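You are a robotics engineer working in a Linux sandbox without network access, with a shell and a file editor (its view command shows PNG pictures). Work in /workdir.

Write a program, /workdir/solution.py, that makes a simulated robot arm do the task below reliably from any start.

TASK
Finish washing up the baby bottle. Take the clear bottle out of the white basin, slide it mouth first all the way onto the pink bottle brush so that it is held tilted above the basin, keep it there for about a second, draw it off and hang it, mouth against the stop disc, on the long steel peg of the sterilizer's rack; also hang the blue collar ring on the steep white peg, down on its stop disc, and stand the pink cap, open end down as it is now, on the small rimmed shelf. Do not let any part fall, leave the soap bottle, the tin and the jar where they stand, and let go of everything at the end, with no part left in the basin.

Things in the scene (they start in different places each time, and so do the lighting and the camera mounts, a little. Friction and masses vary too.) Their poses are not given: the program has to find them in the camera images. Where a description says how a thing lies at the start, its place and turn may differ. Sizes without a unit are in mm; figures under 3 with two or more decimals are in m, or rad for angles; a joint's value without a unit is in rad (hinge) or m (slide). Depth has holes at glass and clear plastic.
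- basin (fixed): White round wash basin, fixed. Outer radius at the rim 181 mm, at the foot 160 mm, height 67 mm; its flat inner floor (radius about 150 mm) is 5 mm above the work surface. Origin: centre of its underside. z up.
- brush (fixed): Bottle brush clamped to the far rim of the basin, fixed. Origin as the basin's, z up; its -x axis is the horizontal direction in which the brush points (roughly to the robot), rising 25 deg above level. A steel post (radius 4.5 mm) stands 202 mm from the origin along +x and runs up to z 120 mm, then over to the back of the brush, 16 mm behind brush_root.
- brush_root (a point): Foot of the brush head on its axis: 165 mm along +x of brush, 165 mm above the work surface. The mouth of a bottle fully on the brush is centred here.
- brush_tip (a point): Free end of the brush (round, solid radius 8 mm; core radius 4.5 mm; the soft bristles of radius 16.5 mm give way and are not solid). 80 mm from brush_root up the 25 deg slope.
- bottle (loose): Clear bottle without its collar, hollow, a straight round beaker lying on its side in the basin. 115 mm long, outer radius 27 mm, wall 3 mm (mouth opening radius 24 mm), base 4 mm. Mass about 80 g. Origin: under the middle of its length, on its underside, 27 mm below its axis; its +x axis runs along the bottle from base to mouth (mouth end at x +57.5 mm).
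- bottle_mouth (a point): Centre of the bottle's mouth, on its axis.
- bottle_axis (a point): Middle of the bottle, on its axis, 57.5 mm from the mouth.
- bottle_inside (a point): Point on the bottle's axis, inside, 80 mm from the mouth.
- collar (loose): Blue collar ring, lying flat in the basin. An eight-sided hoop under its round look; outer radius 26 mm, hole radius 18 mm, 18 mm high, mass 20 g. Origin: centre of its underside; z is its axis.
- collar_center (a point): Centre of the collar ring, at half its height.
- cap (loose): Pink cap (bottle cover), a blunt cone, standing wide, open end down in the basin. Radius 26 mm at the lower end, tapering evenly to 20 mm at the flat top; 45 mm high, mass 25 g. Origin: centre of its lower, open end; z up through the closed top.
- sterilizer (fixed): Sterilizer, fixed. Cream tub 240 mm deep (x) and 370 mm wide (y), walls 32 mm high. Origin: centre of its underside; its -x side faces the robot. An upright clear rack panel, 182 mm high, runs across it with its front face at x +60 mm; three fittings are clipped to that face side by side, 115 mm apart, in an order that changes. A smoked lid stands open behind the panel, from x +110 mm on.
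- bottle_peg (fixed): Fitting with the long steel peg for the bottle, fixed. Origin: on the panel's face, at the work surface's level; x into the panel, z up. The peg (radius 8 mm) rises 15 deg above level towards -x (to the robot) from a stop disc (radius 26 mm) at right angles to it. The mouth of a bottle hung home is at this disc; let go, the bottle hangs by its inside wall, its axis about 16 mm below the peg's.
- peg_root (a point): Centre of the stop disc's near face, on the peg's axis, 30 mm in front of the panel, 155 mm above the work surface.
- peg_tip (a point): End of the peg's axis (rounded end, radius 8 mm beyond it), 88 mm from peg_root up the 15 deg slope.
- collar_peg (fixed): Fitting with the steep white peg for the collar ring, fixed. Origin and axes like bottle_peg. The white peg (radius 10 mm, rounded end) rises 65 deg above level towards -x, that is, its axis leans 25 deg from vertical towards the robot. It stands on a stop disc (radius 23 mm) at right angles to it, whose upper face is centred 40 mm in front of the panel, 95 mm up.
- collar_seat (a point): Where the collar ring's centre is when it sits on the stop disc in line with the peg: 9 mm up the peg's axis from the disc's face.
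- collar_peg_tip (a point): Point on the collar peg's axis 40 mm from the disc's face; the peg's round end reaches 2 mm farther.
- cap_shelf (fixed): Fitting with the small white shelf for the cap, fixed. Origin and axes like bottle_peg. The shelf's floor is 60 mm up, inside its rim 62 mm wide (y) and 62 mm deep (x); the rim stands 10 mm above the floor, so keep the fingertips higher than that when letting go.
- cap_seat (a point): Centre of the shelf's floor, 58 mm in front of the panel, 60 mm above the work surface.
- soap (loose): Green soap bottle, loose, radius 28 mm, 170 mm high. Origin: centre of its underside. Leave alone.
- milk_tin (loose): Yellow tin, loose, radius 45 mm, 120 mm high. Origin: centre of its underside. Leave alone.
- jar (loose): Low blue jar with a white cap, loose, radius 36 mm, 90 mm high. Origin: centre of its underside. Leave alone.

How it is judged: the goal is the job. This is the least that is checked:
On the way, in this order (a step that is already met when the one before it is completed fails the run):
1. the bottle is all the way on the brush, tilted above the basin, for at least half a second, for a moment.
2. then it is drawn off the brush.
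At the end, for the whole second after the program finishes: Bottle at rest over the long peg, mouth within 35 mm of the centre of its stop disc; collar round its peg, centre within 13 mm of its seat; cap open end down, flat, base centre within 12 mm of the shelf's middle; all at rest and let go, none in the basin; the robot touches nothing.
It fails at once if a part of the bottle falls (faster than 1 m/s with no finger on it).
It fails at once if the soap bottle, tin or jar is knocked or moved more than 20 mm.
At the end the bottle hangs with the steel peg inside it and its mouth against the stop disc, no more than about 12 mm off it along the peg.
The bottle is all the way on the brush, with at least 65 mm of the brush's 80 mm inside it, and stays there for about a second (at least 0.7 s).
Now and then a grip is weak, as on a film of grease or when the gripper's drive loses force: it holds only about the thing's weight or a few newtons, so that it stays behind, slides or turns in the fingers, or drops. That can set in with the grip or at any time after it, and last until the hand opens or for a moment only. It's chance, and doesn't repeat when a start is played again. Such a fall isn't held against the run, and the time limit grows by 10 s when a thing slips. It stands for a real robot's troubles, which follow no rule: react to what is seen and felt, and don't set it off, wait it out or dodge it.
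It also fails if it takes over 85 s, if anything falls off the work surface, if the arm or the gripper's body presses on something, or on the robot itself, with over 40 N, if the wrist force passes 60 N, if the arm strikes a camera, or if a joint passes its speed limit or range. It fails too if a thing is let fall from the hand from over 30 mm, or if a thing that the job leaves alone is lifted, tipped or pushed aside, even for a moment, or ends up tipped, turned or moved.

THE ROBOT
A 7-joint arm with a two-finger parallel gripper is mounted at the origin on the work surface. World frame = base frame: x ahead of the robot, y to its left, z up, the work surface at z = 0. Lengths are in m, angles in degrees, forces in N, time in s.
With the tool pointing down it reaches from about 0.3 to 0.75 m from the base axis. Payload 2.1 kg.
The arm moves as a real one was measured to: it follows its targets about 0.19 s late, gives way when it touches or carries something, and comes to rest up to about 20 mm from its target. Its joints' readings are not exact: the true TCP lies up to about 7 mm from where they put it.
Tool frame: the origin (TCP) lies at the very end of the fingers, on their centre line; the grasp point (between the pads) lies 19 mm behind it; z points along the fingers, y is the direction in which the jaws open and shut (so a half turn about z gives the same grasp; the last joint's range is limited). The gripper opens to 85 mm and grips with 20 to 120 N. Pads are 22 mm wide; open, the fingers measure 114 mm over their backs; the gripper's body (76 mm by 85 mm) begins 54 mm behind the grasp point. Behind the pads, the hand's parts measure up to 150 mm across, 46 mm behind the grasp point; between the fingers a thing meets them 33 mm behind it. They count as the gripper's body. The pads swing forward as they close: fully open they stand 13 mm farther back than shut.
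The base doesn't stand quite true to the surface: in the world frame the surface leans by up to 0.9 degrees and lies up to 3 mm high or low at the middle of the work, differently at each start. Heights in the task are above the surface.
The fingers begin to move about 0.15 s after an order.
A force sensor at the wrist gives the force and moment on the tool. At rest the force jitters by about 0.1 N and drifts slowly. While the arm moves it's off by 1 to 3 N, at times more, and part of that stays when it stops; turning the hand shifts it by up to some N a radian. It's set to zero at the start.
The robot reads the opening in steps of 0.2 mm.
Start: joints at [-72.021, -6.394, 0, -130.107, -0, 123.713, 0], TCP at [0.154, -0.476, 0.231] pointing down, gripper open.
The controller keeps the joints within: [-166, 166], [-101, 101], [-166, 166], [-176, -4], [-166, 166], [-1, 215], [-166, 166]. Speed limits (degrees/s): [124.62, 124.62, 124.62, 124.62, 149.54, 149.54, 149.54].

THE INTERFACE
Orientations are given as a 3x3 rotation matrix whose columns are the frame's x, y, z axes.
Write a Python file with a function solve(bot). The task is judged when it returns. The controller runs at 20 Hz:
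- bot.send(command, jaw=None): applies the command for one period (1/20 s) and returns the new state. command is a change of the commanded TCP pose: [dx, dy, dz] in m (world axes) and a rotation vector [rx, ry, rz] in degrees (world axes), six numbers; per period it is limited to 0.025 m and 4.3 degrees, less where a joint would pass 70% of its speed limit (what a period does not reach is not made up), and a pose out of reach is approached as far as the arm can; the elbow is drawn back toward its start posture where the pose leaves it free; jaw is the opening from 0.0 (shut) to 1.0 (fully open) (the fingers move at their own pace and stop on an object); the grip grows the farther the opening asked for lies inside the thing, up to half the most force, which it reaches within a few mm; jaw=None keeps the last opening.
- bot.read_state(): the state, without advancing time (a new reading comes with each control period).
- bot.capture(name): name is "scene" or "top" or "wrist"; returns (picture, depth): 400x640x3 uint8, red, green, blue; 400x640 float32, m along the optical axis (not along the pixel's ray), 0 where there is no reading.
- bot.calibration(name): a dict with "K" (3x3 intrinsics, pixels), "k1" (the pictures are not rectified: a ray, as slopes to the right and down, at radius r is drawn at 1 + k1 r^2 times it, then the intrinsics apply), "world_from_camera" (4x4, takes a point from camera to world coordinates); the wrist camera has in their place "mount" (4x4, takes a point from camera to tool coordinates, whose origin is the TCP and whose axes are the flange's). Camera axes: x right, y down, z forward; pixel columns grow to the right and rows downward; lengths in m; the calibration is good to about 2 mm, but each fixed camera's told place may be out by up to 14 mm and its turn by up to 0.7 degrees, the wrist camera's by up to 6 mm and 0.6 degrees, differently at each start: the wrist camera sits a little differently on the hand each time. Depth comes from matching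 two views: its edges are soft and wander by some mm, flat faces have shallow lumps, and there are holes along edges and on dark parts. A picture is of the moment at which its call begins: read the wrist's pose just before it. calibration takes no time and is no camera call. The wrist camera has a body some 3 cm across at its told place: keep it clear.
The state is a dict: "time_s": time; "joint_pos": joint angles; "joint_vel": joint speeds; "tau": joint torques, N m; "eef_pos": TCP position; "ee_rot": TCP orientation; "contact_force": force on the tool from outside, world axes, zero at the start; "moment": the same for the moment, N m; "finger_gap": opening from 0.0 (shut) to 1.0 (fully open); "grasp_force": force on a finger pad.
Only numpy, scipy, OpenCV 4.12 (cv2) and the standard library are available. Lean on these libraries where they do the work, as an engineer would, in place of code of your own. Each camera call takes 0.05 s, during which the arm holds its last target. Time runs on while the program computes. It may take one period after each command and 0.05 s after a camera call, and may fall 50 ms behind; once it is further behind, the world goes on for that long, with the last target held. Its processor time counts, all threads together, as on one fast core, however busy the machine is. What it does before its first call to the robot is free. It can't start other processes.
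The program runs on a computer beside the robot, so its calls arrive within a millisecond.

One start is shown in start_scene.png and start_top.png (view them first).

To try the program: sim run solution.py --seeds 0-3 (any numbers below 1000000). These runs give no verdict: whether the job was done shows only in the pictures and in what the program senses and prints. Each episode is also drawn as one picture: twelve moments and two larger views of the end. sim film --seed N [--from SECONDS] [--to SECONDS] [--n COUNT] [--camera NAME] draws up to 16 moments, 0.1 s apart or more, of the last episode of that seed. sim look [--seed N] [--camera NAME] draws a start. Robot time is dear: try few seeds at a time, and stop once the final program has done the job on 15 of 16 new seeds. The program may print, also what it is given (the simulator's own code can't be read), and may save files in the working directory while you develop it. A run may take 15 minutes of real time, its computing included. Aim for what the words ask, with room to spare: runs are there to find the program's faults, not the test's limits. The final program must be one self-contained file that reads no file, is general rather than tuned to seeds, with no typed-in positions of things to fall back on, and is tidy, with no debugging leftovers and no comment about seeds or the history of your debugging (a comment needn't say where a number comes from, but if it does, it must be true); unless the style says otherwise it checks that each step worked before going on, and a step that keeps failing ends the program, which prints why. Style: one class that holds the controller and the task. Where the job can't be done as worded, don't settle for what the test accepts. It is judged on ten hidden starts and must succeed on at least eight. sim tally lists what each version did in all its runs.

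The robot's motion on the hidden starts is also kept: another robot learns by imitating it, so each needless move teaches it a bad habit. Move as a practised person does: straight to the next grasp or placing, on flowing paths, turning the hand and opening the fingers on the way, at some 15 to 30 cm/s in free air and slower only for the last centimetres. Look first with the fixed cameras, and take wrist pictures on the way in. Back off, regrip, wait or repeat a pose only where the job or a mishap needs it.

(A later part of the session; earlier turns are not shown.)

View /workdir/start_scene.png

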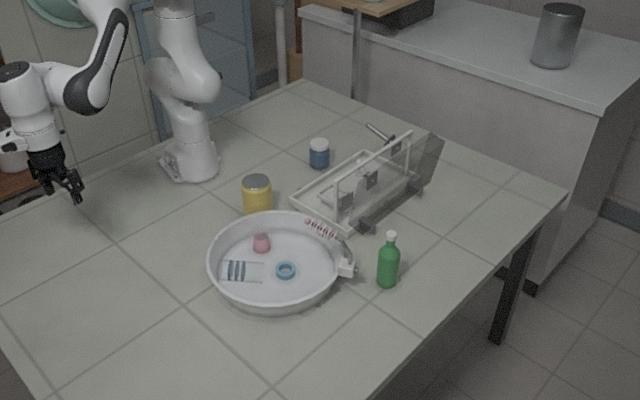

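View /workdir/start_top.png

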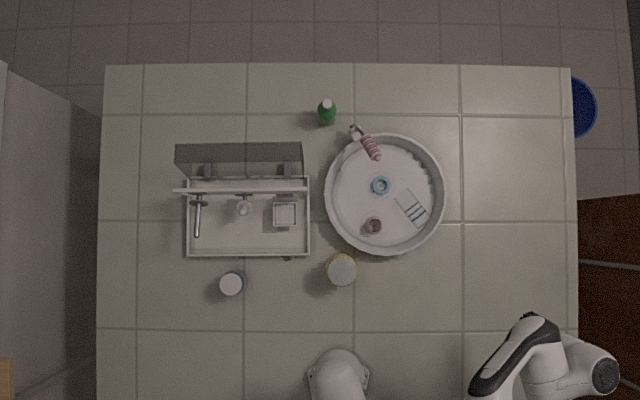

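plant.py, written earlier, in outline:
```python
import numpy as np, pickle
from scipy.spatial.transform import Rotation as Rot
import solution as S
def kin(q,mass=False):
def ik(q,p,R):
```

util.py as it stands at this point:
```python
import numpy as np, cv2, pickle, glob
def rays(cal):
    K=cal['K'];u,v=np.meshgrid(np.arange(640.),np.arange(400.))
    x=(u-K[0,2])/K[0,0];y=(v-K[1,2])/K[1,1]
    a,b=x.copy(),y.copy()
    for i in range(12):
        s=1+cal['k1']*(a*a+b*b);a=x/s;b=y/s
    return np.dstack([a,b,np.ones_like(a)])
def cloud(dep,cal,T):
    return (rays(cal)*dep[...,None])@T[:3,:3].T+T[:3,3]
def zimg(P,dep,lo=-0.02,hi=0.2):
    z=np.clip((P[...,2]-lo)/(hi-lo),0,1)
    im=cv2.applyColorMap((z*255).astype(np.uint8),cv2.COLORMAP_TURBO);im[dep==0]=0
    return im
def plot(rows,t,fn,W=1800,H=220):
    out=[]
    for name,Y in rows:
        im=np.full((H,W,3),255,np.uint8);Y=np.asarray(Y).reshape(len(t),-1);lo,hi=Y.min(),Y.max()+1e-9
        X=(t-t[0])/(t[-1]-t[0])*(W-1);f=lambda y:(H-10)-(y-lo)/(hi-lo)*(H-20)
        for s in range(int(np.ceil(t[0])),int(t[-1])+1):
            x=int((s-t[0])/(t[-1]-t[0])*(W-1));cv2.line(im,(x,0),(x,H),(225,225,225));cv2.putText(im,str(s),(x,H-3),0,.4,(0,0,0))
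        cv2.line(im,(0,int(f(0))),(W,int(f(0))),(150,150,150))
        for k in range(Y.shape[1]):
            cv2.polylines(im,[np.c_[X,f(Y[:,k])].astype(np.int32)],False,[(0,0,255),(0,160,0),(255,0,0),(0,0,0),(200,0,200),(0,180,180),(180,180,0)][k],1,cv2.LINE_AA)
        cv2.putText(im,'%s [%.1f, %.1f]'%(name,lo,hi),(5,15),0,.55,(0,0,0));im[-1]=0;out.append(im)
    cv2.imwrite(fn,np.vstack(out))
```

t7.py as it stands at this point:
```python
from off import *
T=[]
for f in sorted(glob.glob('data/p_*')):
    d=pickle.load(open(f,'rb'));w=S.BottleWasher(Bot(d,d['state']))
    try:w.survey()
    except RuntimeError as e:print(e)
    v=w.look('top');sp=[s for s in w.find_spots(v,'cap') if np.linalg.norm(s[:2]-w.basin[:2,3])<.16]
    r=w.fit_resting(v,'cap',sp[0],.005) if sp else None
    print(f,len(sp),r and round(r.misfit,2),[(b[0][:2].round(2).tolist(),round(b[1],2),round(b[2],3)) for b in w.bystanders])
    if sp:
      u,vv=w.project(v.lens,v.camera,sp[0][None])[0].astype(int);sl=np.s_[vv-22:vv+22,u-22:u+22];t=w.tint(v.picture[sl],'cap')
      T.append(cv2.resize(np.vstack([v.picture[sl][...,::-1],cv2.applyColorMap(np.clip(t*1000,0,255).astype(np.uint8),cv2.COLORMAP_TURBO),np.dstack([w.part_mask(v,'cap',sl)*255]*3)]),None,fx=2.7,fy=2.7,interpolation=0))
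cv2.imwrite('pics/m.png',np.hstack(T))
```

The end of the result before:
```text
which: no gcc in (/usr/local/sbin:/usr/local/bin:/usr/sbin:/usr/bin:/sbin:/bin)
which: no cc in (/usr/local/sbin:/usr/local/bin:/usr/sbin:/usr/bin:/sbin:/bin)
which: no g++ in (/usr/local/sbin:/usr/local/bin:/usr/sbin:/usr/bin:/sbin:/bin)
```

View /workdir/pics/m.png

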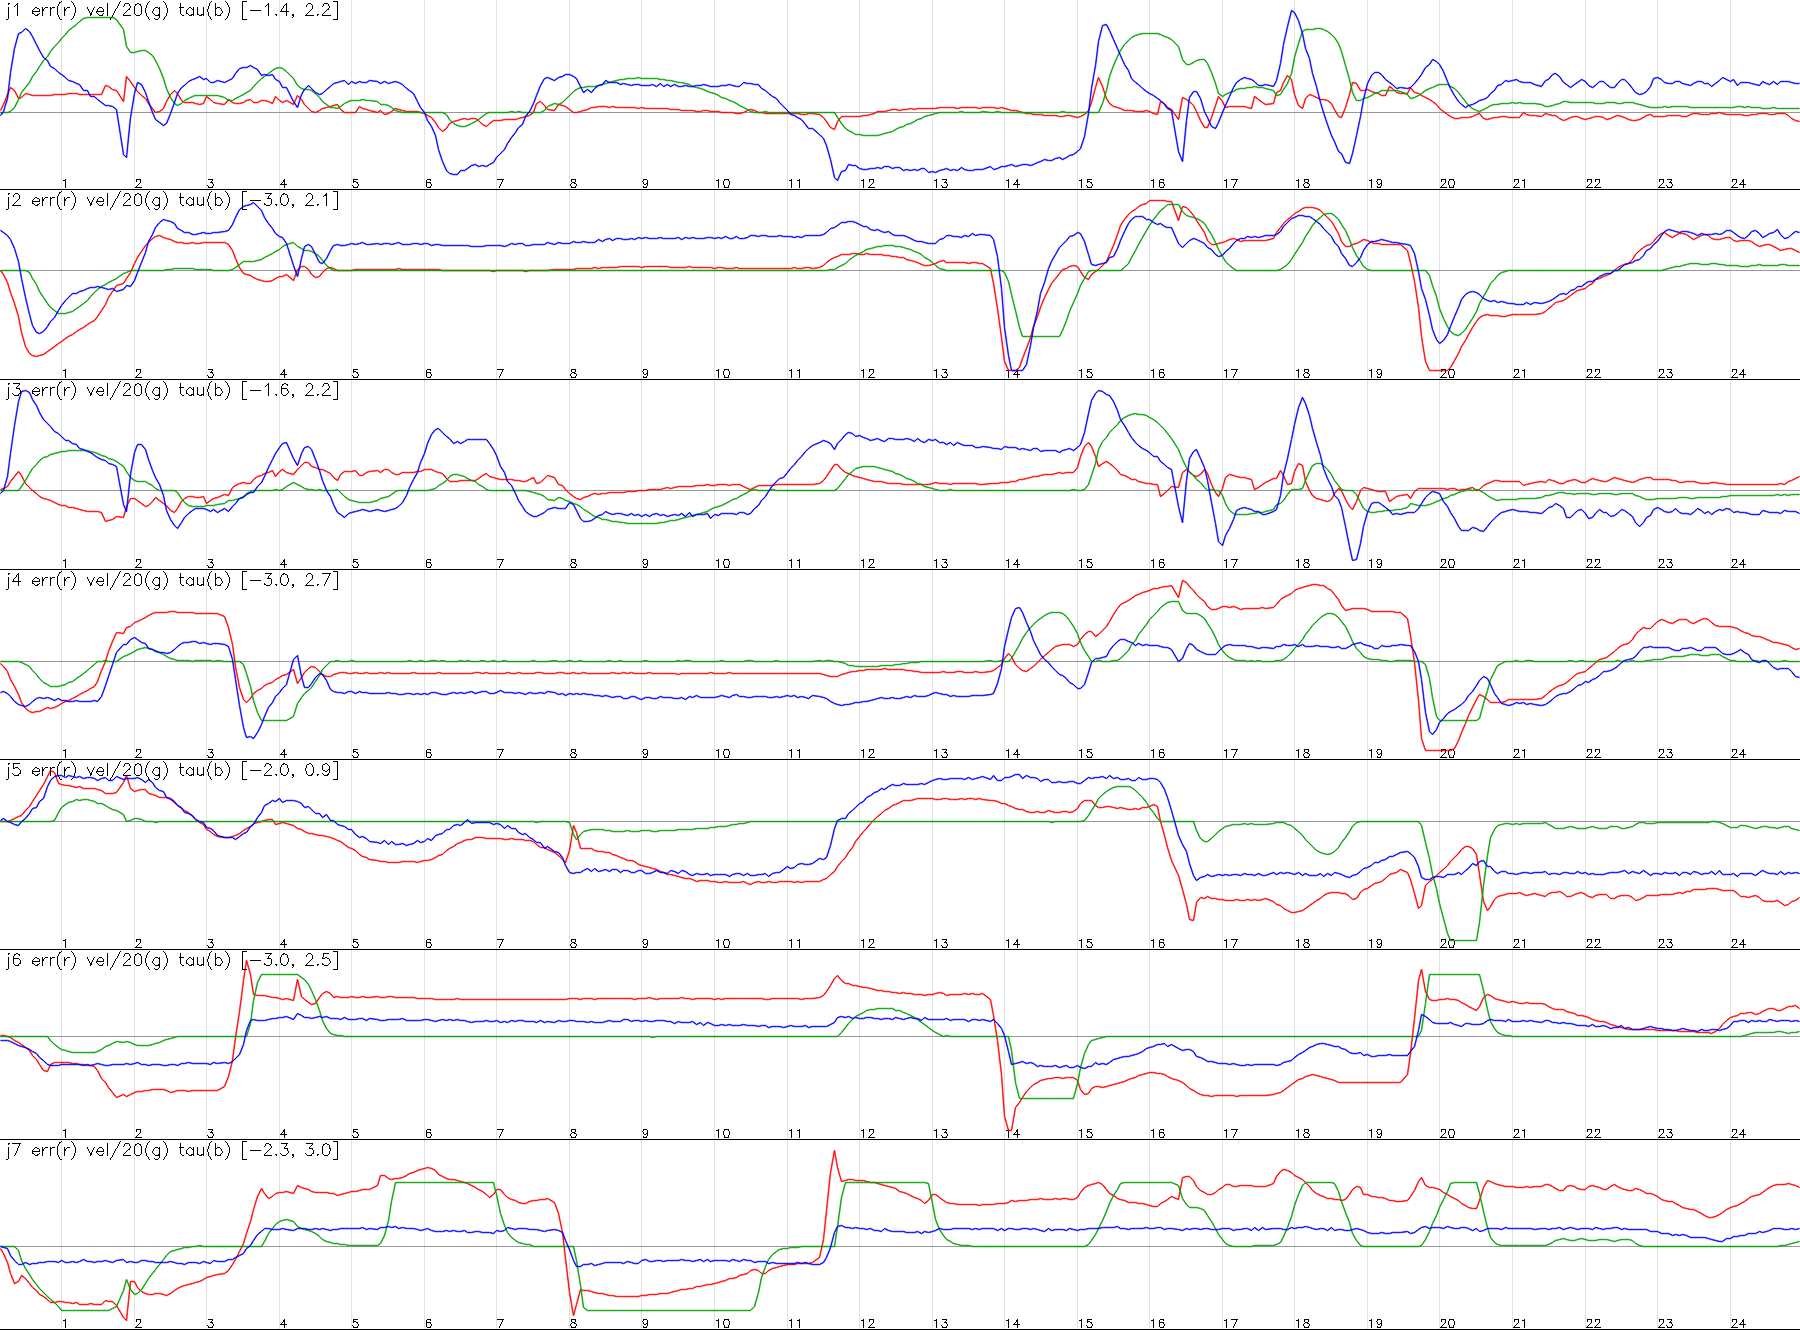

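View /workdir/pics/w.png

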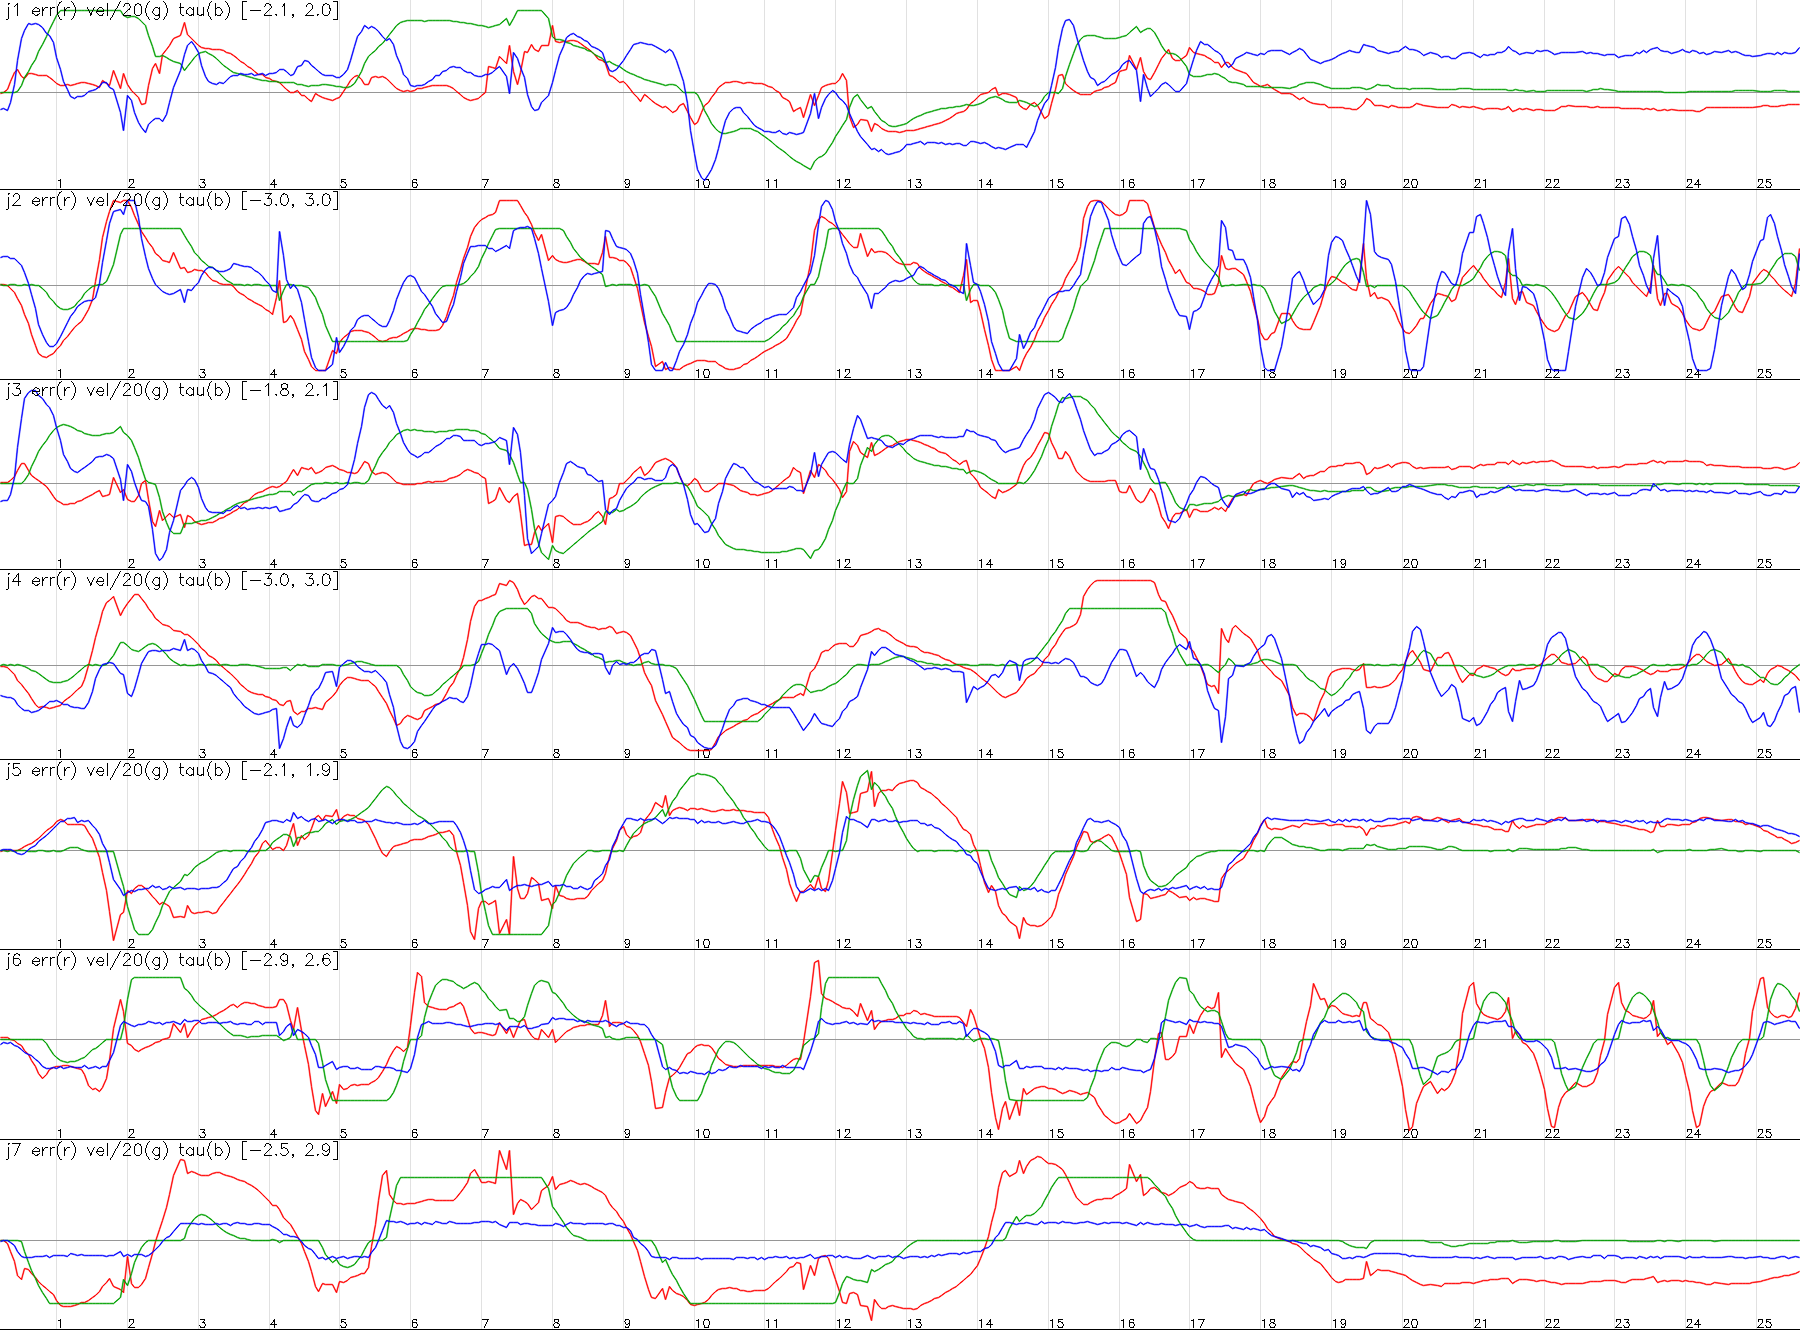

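```bash
cd /workdir; cat > t13.py <<'E'
from plant import *
from util import plot
import os
np.set_printoptions(precision=2,suppress=True,linewidth=190)
def greg(q):
    T=np.eye(4);Ts=[]
    for (a,d,al),t in zip(DH,q):
        ca,sa=np.cos(np.radians(al)),np.sin(np.radians(al));c,s=np.cos(t),np.sin(t)
        T=T@np.array([[c,-s,0,a],[s*ca,c*ca,-sa,-d*sa],[s*sa,c*sa,ca,d*ca],[0,0,0,1]]);Ts.append(T)
    Ts=np.array(Ts);Z=Ts[:,:3,2];C=[]
    for i in range(1,7):
        for k in range(3):
            c=np.cross(Z,Ts[i,:3,k])[:,2]*9.81;c[i+1:]=0;C.append(c)
    return np.array(C).T
Ds=[data('data/q_00.pkl',26),data('data/q_01.pkl',26),data('data/r_3.pkl',17)]
for D in Ds:D['G']=[greg(q) for q in D['q']]
K0=np.array([40,30,50,25,35,25,10.])
for dl in (-.025,0,.025,.05,.075,.1):
  A=[];b=[]
  for D in Ds:
    qd=np.array([np.interp(D['t']-dl,D['t'],D['qd'][:,j]) for j in range(7)]).T
    for i in range(len(qd)):
        J=D['K'][i][4];e=qd[i]-D['q'][i];v=D['v'][i];n=np.linalg.svd(J)[2][-1]*K0;n/=np.linalg.norm(n);P=np.eye(7)-np.outer(n,n)
        Jt=D['K'][i][2]
        a=np.c_[np.diag(e),-np.diag(v),J[:3].T@J[:3]@e,J[3:].T@J[3:]@e,-J[:3].T@J[:3]@v,-J[3:].T@J[3:]@v,Jt[:3].T@Jt[:3]@e,-Jt[:3].T@Jt[:3]@v,D['G'][i]]
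        A.append(P@a);b.append(P@D['tau'][i])
  A=np.vstack(A);b=np.concatenate(b);x=np.linalg.lstsq(A,b,rcond=1e-7)[0];r=(A@x-b).reshape(-1,7)
  print(dl,x[:7],x[7:14],x[14:20],r.std(0))
E
python3 t13.py
```

```text
-0.025 [ 5.93 22.22 15.65 17.55 29.87 17.48  7.92] [-0.45  4.99  5.58  4.16  4.96  2.75  1.32] [150.32   6.96  26.12   1.66  30.69   5.7 ] [0.3  0.43 0.24 0.33 0.22 0.24 0.23]
0 [12.29 25.44 19.03 20.55 32.02 19.82  9.03] [1.37 5.78 5.79 4.96 4.8  2.9  1.42] [184.56   9.08  27.36   1.94  33.31   6.  ] [0.28 0.38 0.22 0.27 0.17 0.18 0.18]
0.025 [22.43 28.75 23.21 23.12 33.21 21.66  9.72] [3.6  6.45 5.78 5.51 4.3  2.82 1.38] [225.34  11.28  28.09   2.11  35.43   5.97] [0.25 0.32 0.2  0.21 0.13 0.12 0.13]
0.05 [37.32 31.7  28.4  24.66 33.48 23.18 10.01] [6.12 6.97 5.16 5.76 3.57 2.59 1.25] [281.57  13.65  29.52   2.19  36.8    5.49] [0.21 0.26 0.17 0.15 0.08 0.07 0.07]
0.075 [46.68 33.66 30.69 24.55 33.33 24.29  9.95] [6.92 7.05 3.69 5.49 2.75 2.2  1.04] [337.93  15.09  29.2    2.03  36.4    4.48] [0.23 0.23 0.18 0.15 0.06 0.05 0.04]
0.1 [43.33 34.48 24.4  22.45 33.69 25.58 10.02] [5.65 6.78 0.86 4.78 1.98 1.79 0.83] [402.28  15.33  28.45   1.65  30.99   2.45] [0.3  0.26 0.24 0.21 0.08 0.08 0.06]
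```

```bash
cd /workdir; cat >> plant.py <<'E'
KQ=np.array([40,30,50,25,35,25,10.]);DQ=np.array([4,6,5,5,3,2,1.]);KX=np.repeat([400,15.],3);DX=np.repeat([37,2.],3)
Q0=np.radians([-72.021,-6.394,0,-130.107,0,123.713,0]);VM=np.radians([124.62]*4+[149.54]*3)
class Arm:
    def __init__(s,fr=(.8,.8,.7,.7,.65,.7,.45),delay=.1,kn=.5,arm=.1,bias=0):
        s.q=Q0.copy();s.qd=Q0.copy();s.v=np.zeros(7);s.t=0;s.H=[(-1,Q0),(0,Q0)];s.fr=np.array(fr);s.delay=delay;s.kn=kn;s.arm=arm;s.tf=np.zeros(7);s.bias=bias;s.lost=0
    def tick(s):
        _,_,_,M,J=kin(s.q,True);M=M+s.arm*np.eye(7);K=np.diag(KQ)+J.T@(KX[:,None]*J);D=np.diag(DQ)+J.T@(DX[:,None]*J);h=.01
        A=np.linalg.inv(M+h*D);dg=np.diag(A)*h;hs=[x[0] for x in s.H[-8:]];hq=np.array([x[1] for x in s.H[-8:]])
        for k in range(5):
            s.t+=h;i=np.searchsorted(hs,s.t-s.delay)-1;u=hq[max(i,0)]
            v=A@(M@s.v+h*(K@(u-s.q)+s.bias+s.tf))
            for it in range(2):
                for j in range(7):
                    n=min(max(s.tf[j]-v[j]/dg[j],-s.fr[j]),s.fr[j]);v=v+A[:,j]*(h*(n-s.tf[j]));s.tf[j]=n
            s.v=v;s.q=s.q+h*v
    def send(s,c):
        p,R,J=kin(s.qd);Jp=np.linalg.pinv(J);q=ik(s.qd+(np.eye(7)-Jp@J)@(Q0-s.qd)*s.kn*.05,p+c[:3],Rot.from_rotvec(c[3:],degrees=True).as_matrix()@R)
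        k=max(1,np.max(abs(q-s.qd)/(VM*.7*.05)));s.lost+=k>1;s.qd=s.qd+(q-s.qd)/k;s.H.append((s.t,s.qd));s.tick()
    def state(s):
        p,R,_=kin(s.q);return dict(time_s=round(s.t,3),eef_pos=p,ee_rot=R,joint_pos=np.degrees(s.q),joint_vel=np.degrees(s.v),contact_force=np.zeros(3),finger_gap=1.,grasp_force=0.)
def raw(f,t1):
    d=pickle.load(open(f,'rb'))
    L=d['log'] if 'log' in d else [(l[0][:3]+l[2][:3],Rot.from_rotvec(l[2][3:]).as_matrix()@S.hand_rotation(l[0]),l[1]) for l in d['L']]
    return [l for l in L if l[2]['time_s']<t1]
def replay(L,**k):
    a=Arm(**k);p,R=np.array([.1543,-.4754,.2301]),kin(Q0)[1];out=[]
    for l in L:
        while a.t<l[2]['time_s']-.075:a.tick()
        a.send(np.r_[l[0]-p,Rot.from_matrix(l[1]@R.T).as_rotvec(degrees=True)]);p,R=l[:2];st=a.state()
        out.append(np.r_[(st['eef_pos']-l[2]['eef_pos'])*1000,st['joint_pos']-l[2]['joint_pos']])
    return np.array(out)
E
cat > t14.py <<'E'
from plant import *
from util import plot
from scipy.optimize import least_squares
from multiprocessing import Pool
np.set_printoptions(precision=2,suppress=True,linewidth=190)
def job(a):
    L=raw(*a)
    def f(x): return (replay(L,fr=x[:7],delay=x[7],kn=x[8],arm=x[9],bias=np.r_[0,x[10],0,x[11],0,0,0])*[1,1,1,.3,2,.3,2,1,2,2]).ravel()
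    x=np.r_[.8,.8,.7,.7,.65,.7,.45,.085,.5,.1,0,0];st=np.r_[[.05]*7,.01,.03,.03,.05,.05]
    o=least_squares(f,x,jac=lambda x:(lambda r:np.array([(f(x+e)-r)/e.sum() for e in np.diag(st)]).T)(f(x)),max_nfev=5,x_scale=st,loss='soft_l1',f_scale=2)
    r=o.fun.reshape(-1,10);print(a,o.x,r.std(0),r.mean(0)[:3]);return r
with Pool(4) as p:R=p.map(job,[('data/q_00.pkl',26),('data/q_01.pkl',26),('data/r_3.pkl',17),('data/r_2.pkl',17)])
plot([('res',r[:330,:3]) for r in R],np.arange(min(330,*map(len,R)))*.05,'pics/m.png') if min(map(len,R))>=330 else plot([('res',r[:300,:3]) for r in R],np.arange(300)*.05,'pics/m.png')
E
export OMP_NUM_THREADS=1 OPENBLAS_NUM_THREADS=1; time python3 t14.py
```

View /workdir/pics/m.png

```text
('data/r_3.pkl', 17) [ 0.79  0.83  0.69  0.77  0.72  0.71  0.52  0.12  0.61  0.01  0.18 -0.05] [ 2.18  5.    1.65  3.85  4.47  3.64  0.88 10.01  2.81 13.61] [-0.81 -4.56  5.13]
('data/r_2.pkl', 17) [ 0.77  0.85  0.7   0.74  0.72  0.7   0.54  0.12  0.6   0.02  0.2  -0.03] [ 2.4   3.75  1.52  3.24  3.65  3.15  0.96  9.17  2.59 11.86] [-1.58 -3.35  5.05]
('data/q_01.pkl', 26) [ 0.81  0.8   0.68  0.79  0.75  0.74  0.36  0.13  0.41 -0.01  0.23 -0.26] [2.47 2.67 1.62 4.79 4.73 4.78 0.67 6.8  1.69 9.86] [-0.    0.4   3.67]
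('data/q_00.pkl', 26) [ 0.67  0.74  0.71  0.91  0.68  0.83  0.24  0.11  0.44 -0.01  0.48 -0.37] [1.6  1.63 1.66 4.36 3.24 4.37 0.63 4.47 1.12 6.35] [0.1  0.17 2.11]
/workdir/plant.py:44: RuntimeWarning: overflow encountered in scalar divide
  n=min(max(s.tf[j]-v[j]/dg[j],-s.fr[j]),s.fr[j]);v=v+A[:,j]*(h*(n-s.tf[j]));s.tf[j]=n
/workdir/plant.py:41: RuntimeWarning: overflow encountered in matmul
  v=A@(M@s.v+h*(K@(u-s.q)+s.bias+s.tf))
/workdir/plant.py:10: RuntimeWarning: invalid value encountered in cos
  ca,sa=np.cos(np.radians(al)),np.sin(np.radians(al));c,s=np.cos(t),np.sin(t)
/workdir/plant.py:10: RuntimeWarning: invalid value encountered in sin
  ca,sa=np.cos(np.radians(al)),np.sin(np.radians(al));c,s=np.cos(t),np.sin(t)
/workdir/plant.py:50: RuntimeWarning: overflow encountered in degrees
  p,R,_=kin(s.q);return dict(time_s=round(s.t,3),eef_pos=p,ee_rot=R,joint_pos=np.degrees(s.q),joint_vel=np.degrees(s.v),contact_force=np.zeros(3),finger_gap=1.,grasp_force=0.)
/workdir/plant.py:41: RuntimeWarning: overflow encountered in matmul
  v=A@(M@s.v+h*(K@(u-s.q)+s.bias+s.tf))
/workdir/plant.py:44: RuntimeWarning: overflow encountered in scalar divide
  n=min(max(s.tf[j]-v[j]/dg[j],-s.fr[j]),s.fr[j]);v=v+A[:,j]*(h*(n-s.tf[j]));s.tf[j]=n
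/workdir/plant.py:10: RuntimeWarning: invalid value encountered in cos
  ca,sa=np.cos(np.radians(al)),np.sin(np.radians(al));c,s=np.cos(t),np.sin(t)
/workdir/plant.py:10: RuntimeWarning: invalid value encountered in sin
  ca,sa=np.cos(np.radians(al)),np.sin(np.radians(al));c,s=np.cos(t),np.sin(t)
/workdir/plant.py:50: RuntimeWarning: overflow encountered in degrees
  p,R,_=kin(s.q);return dict(time_s=round(s.t,3),eef_pos=p,ee_rot=R,joint_pos=np.degrees(s.q),joint_vel=np.degrees(s.v),contact_force=np.zeros(3),finger_gap=1.,grasp_force=0.)
/workdir/plant.py:44: RuntimeWarning: overflow encountered in scalar divide
  n=min(max(s.tf[j]-v[j]/dg[j],-s.fr[j]),s.fr[j]);v=v+A[:,j]*(h*(n-s.tf[j]));s.tf[j]=n
/workdir/plant.py:50: RuntimeWarning: overflow encountered in degrees
  p,R,_=kin(s.q);return dict(time_s=round(s.t,3),eef_pos=p,ee_rot=R,joint_pos=np.degrees(s.q),joint_vel=np.degrees(s.v),contact_force=np.zeros(3),finger_gap=1.,grasp_force=0.)
/workdir/plant.py:41: RuntimeWarning: overflow encountered in matmul
  v=A@(M@s.v+h*(K@(u-s.q)+s.bias+s.tf))
/workdir/plant.py:41: RuntimeWarning: invalid value encountered in add
  v=A@(M@s.v+h*(K@(u-s.q)+s.bias+s.tf))
/workdir/plant.py:44: RuntimeWarning: overflow encountered in scalar divide
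  n=min(max(s.tf[j]-v[j]/dg[j],-s.fr[j]),s.fr[j]);v=v+A[:,j]*(h*(n-s.tf[j]));s.tf[j]=n
/workdir/plant.py:41: RuntimeWarning: overflow encountered in matmul
  v=A@(M@s.v+h*(K@(u-s.q)+s.bias+s.tf))
/workdir/plant.py:41: RuntimeWarning: invalid value encountered in matmul
  v=A@(M@s.v+h*(K@(u-s.q)+s.bias+s.tf))
/workdir/plant.py:41: RuntimeWarning: invalid value encountered in matmul
  v=A@(M@s.v+h*(K@(u-s.q)+s.bias+s.tf))
/workdir/plant.py:10: RuntimeWarning: invalid value encountered in cos
  ca,sa=np.cos(np.radians(al)),np.sin(np.radians(al));c,s=np.cos(t),np.sin(t)
/workdir/plant.py:10: RuntimeWarning: invalid value encountered in sin
  ca,sa=np.cos(np.radians(al)),np.sin(np.radians(al));c,s=np.cos(t),np.sin(t)
/workdir/plant.py:50: RuntimeWarning: overflow encountered in degrees
  p,R,_=kin(s.q);return dict(time_s=round(s.t,3),eef_pos=p,ee_rot=R,joint_pos=np.degrees(s.q),joint_vel=np.degrees(s.v),contact_force=np.zeros(3),finger_gap=1.,grasp_force=0.)
/workdir/plant.py:41: RuntimeWarning: invalid value encountered in add
  v=A@(M@s.v+h*(K@(u-s.q)+s.bias+s.tf))

real	0m30.146s
user	1m31.753s
sys	0m0.177s
```

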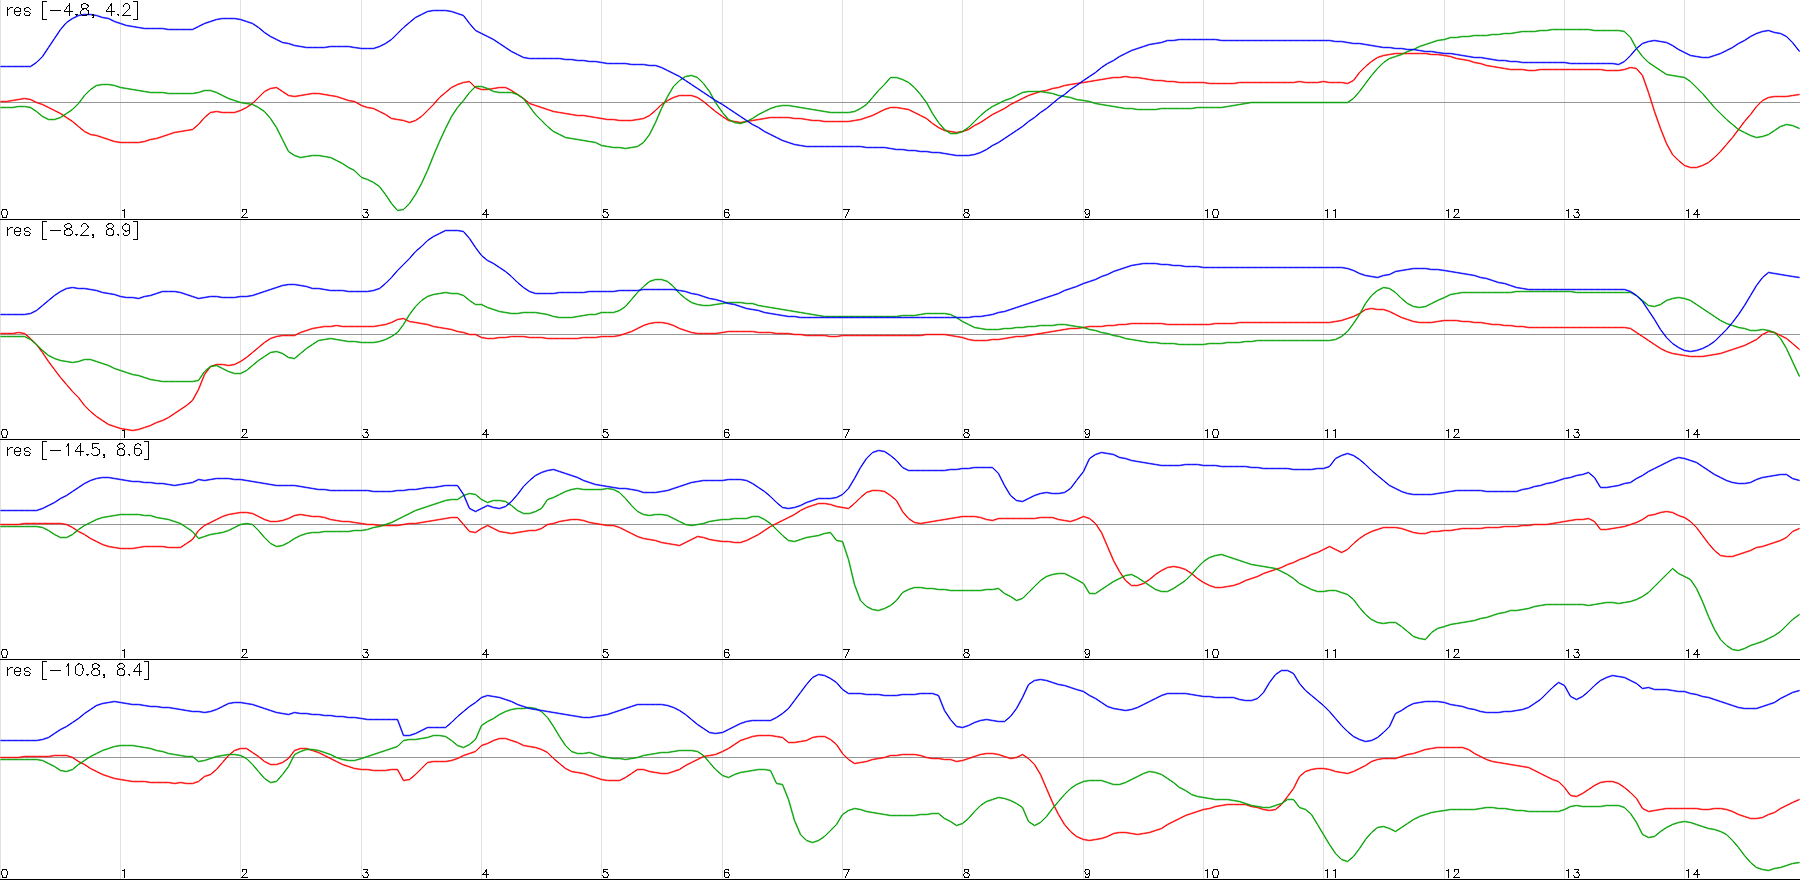

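```bash
cd /workdir; cat > t15.py <<'E'
exec(open('t13.py').read().split('Ds=[')[0])
Ds=[data('data/q_00.pkl',26),data('data/q_01.pkl',26),data('data/r_3.pkl',17),data('data/r_2.pkl',22)]
A=[];b=[]
for D in Ds:
    D['G']=[greg(q) for q in D['q']];D['A']=[];D['b']=[]
    qd=np.array([np.interp(D['t']-.065,D['t'],D['qd'][:,j]) for j in range(7)]).T
    for i in range(len(qd)):
        J=D['K'][i][4];K=np.diag(KQ)+J.T@(KX[:,None]*J);Dm=np.diag(DQ)+J.T@(DX[:,None]*J);C=D['K'][i][2]@np.linalg.inv(K)*np.array([1,1,1,.25,.25,.25])[:,None]
        D['A'].append(C@D['G'][i]);D['b'].append(C@(D['tau'][i]+Dm@D['v'][i]-K@(qd[i]-D['q'][i])))
x=np.linalg.lstsq(np.vstack(Ds[0]['A']+Ds[1]['A']),np.concatenate(Ds[0]['b']+Ds[1]['b']),rcond=1e-4)[0]
ims=[]
for D in Ds[1:]:
    r=np.array([b-a@x for a,b in zip(D['A'],D['b'])])*1000
    plot([('true cmd - mine',r[:,:3]),('rot',r[:,3:]/250*57),('dqd',np.degrees(np.diff(D['qd'],axis=0,prepend=D['qd'][:1]))*20)],D['t'],'pics/m.png',H=150);import cv2;ims.append(cv2.imread('pics/m.png'))
cv2.imwrite('pics/m.png',np.vstack(ims))
E
python3 t15.py
```

View /workdir/pics/m.png

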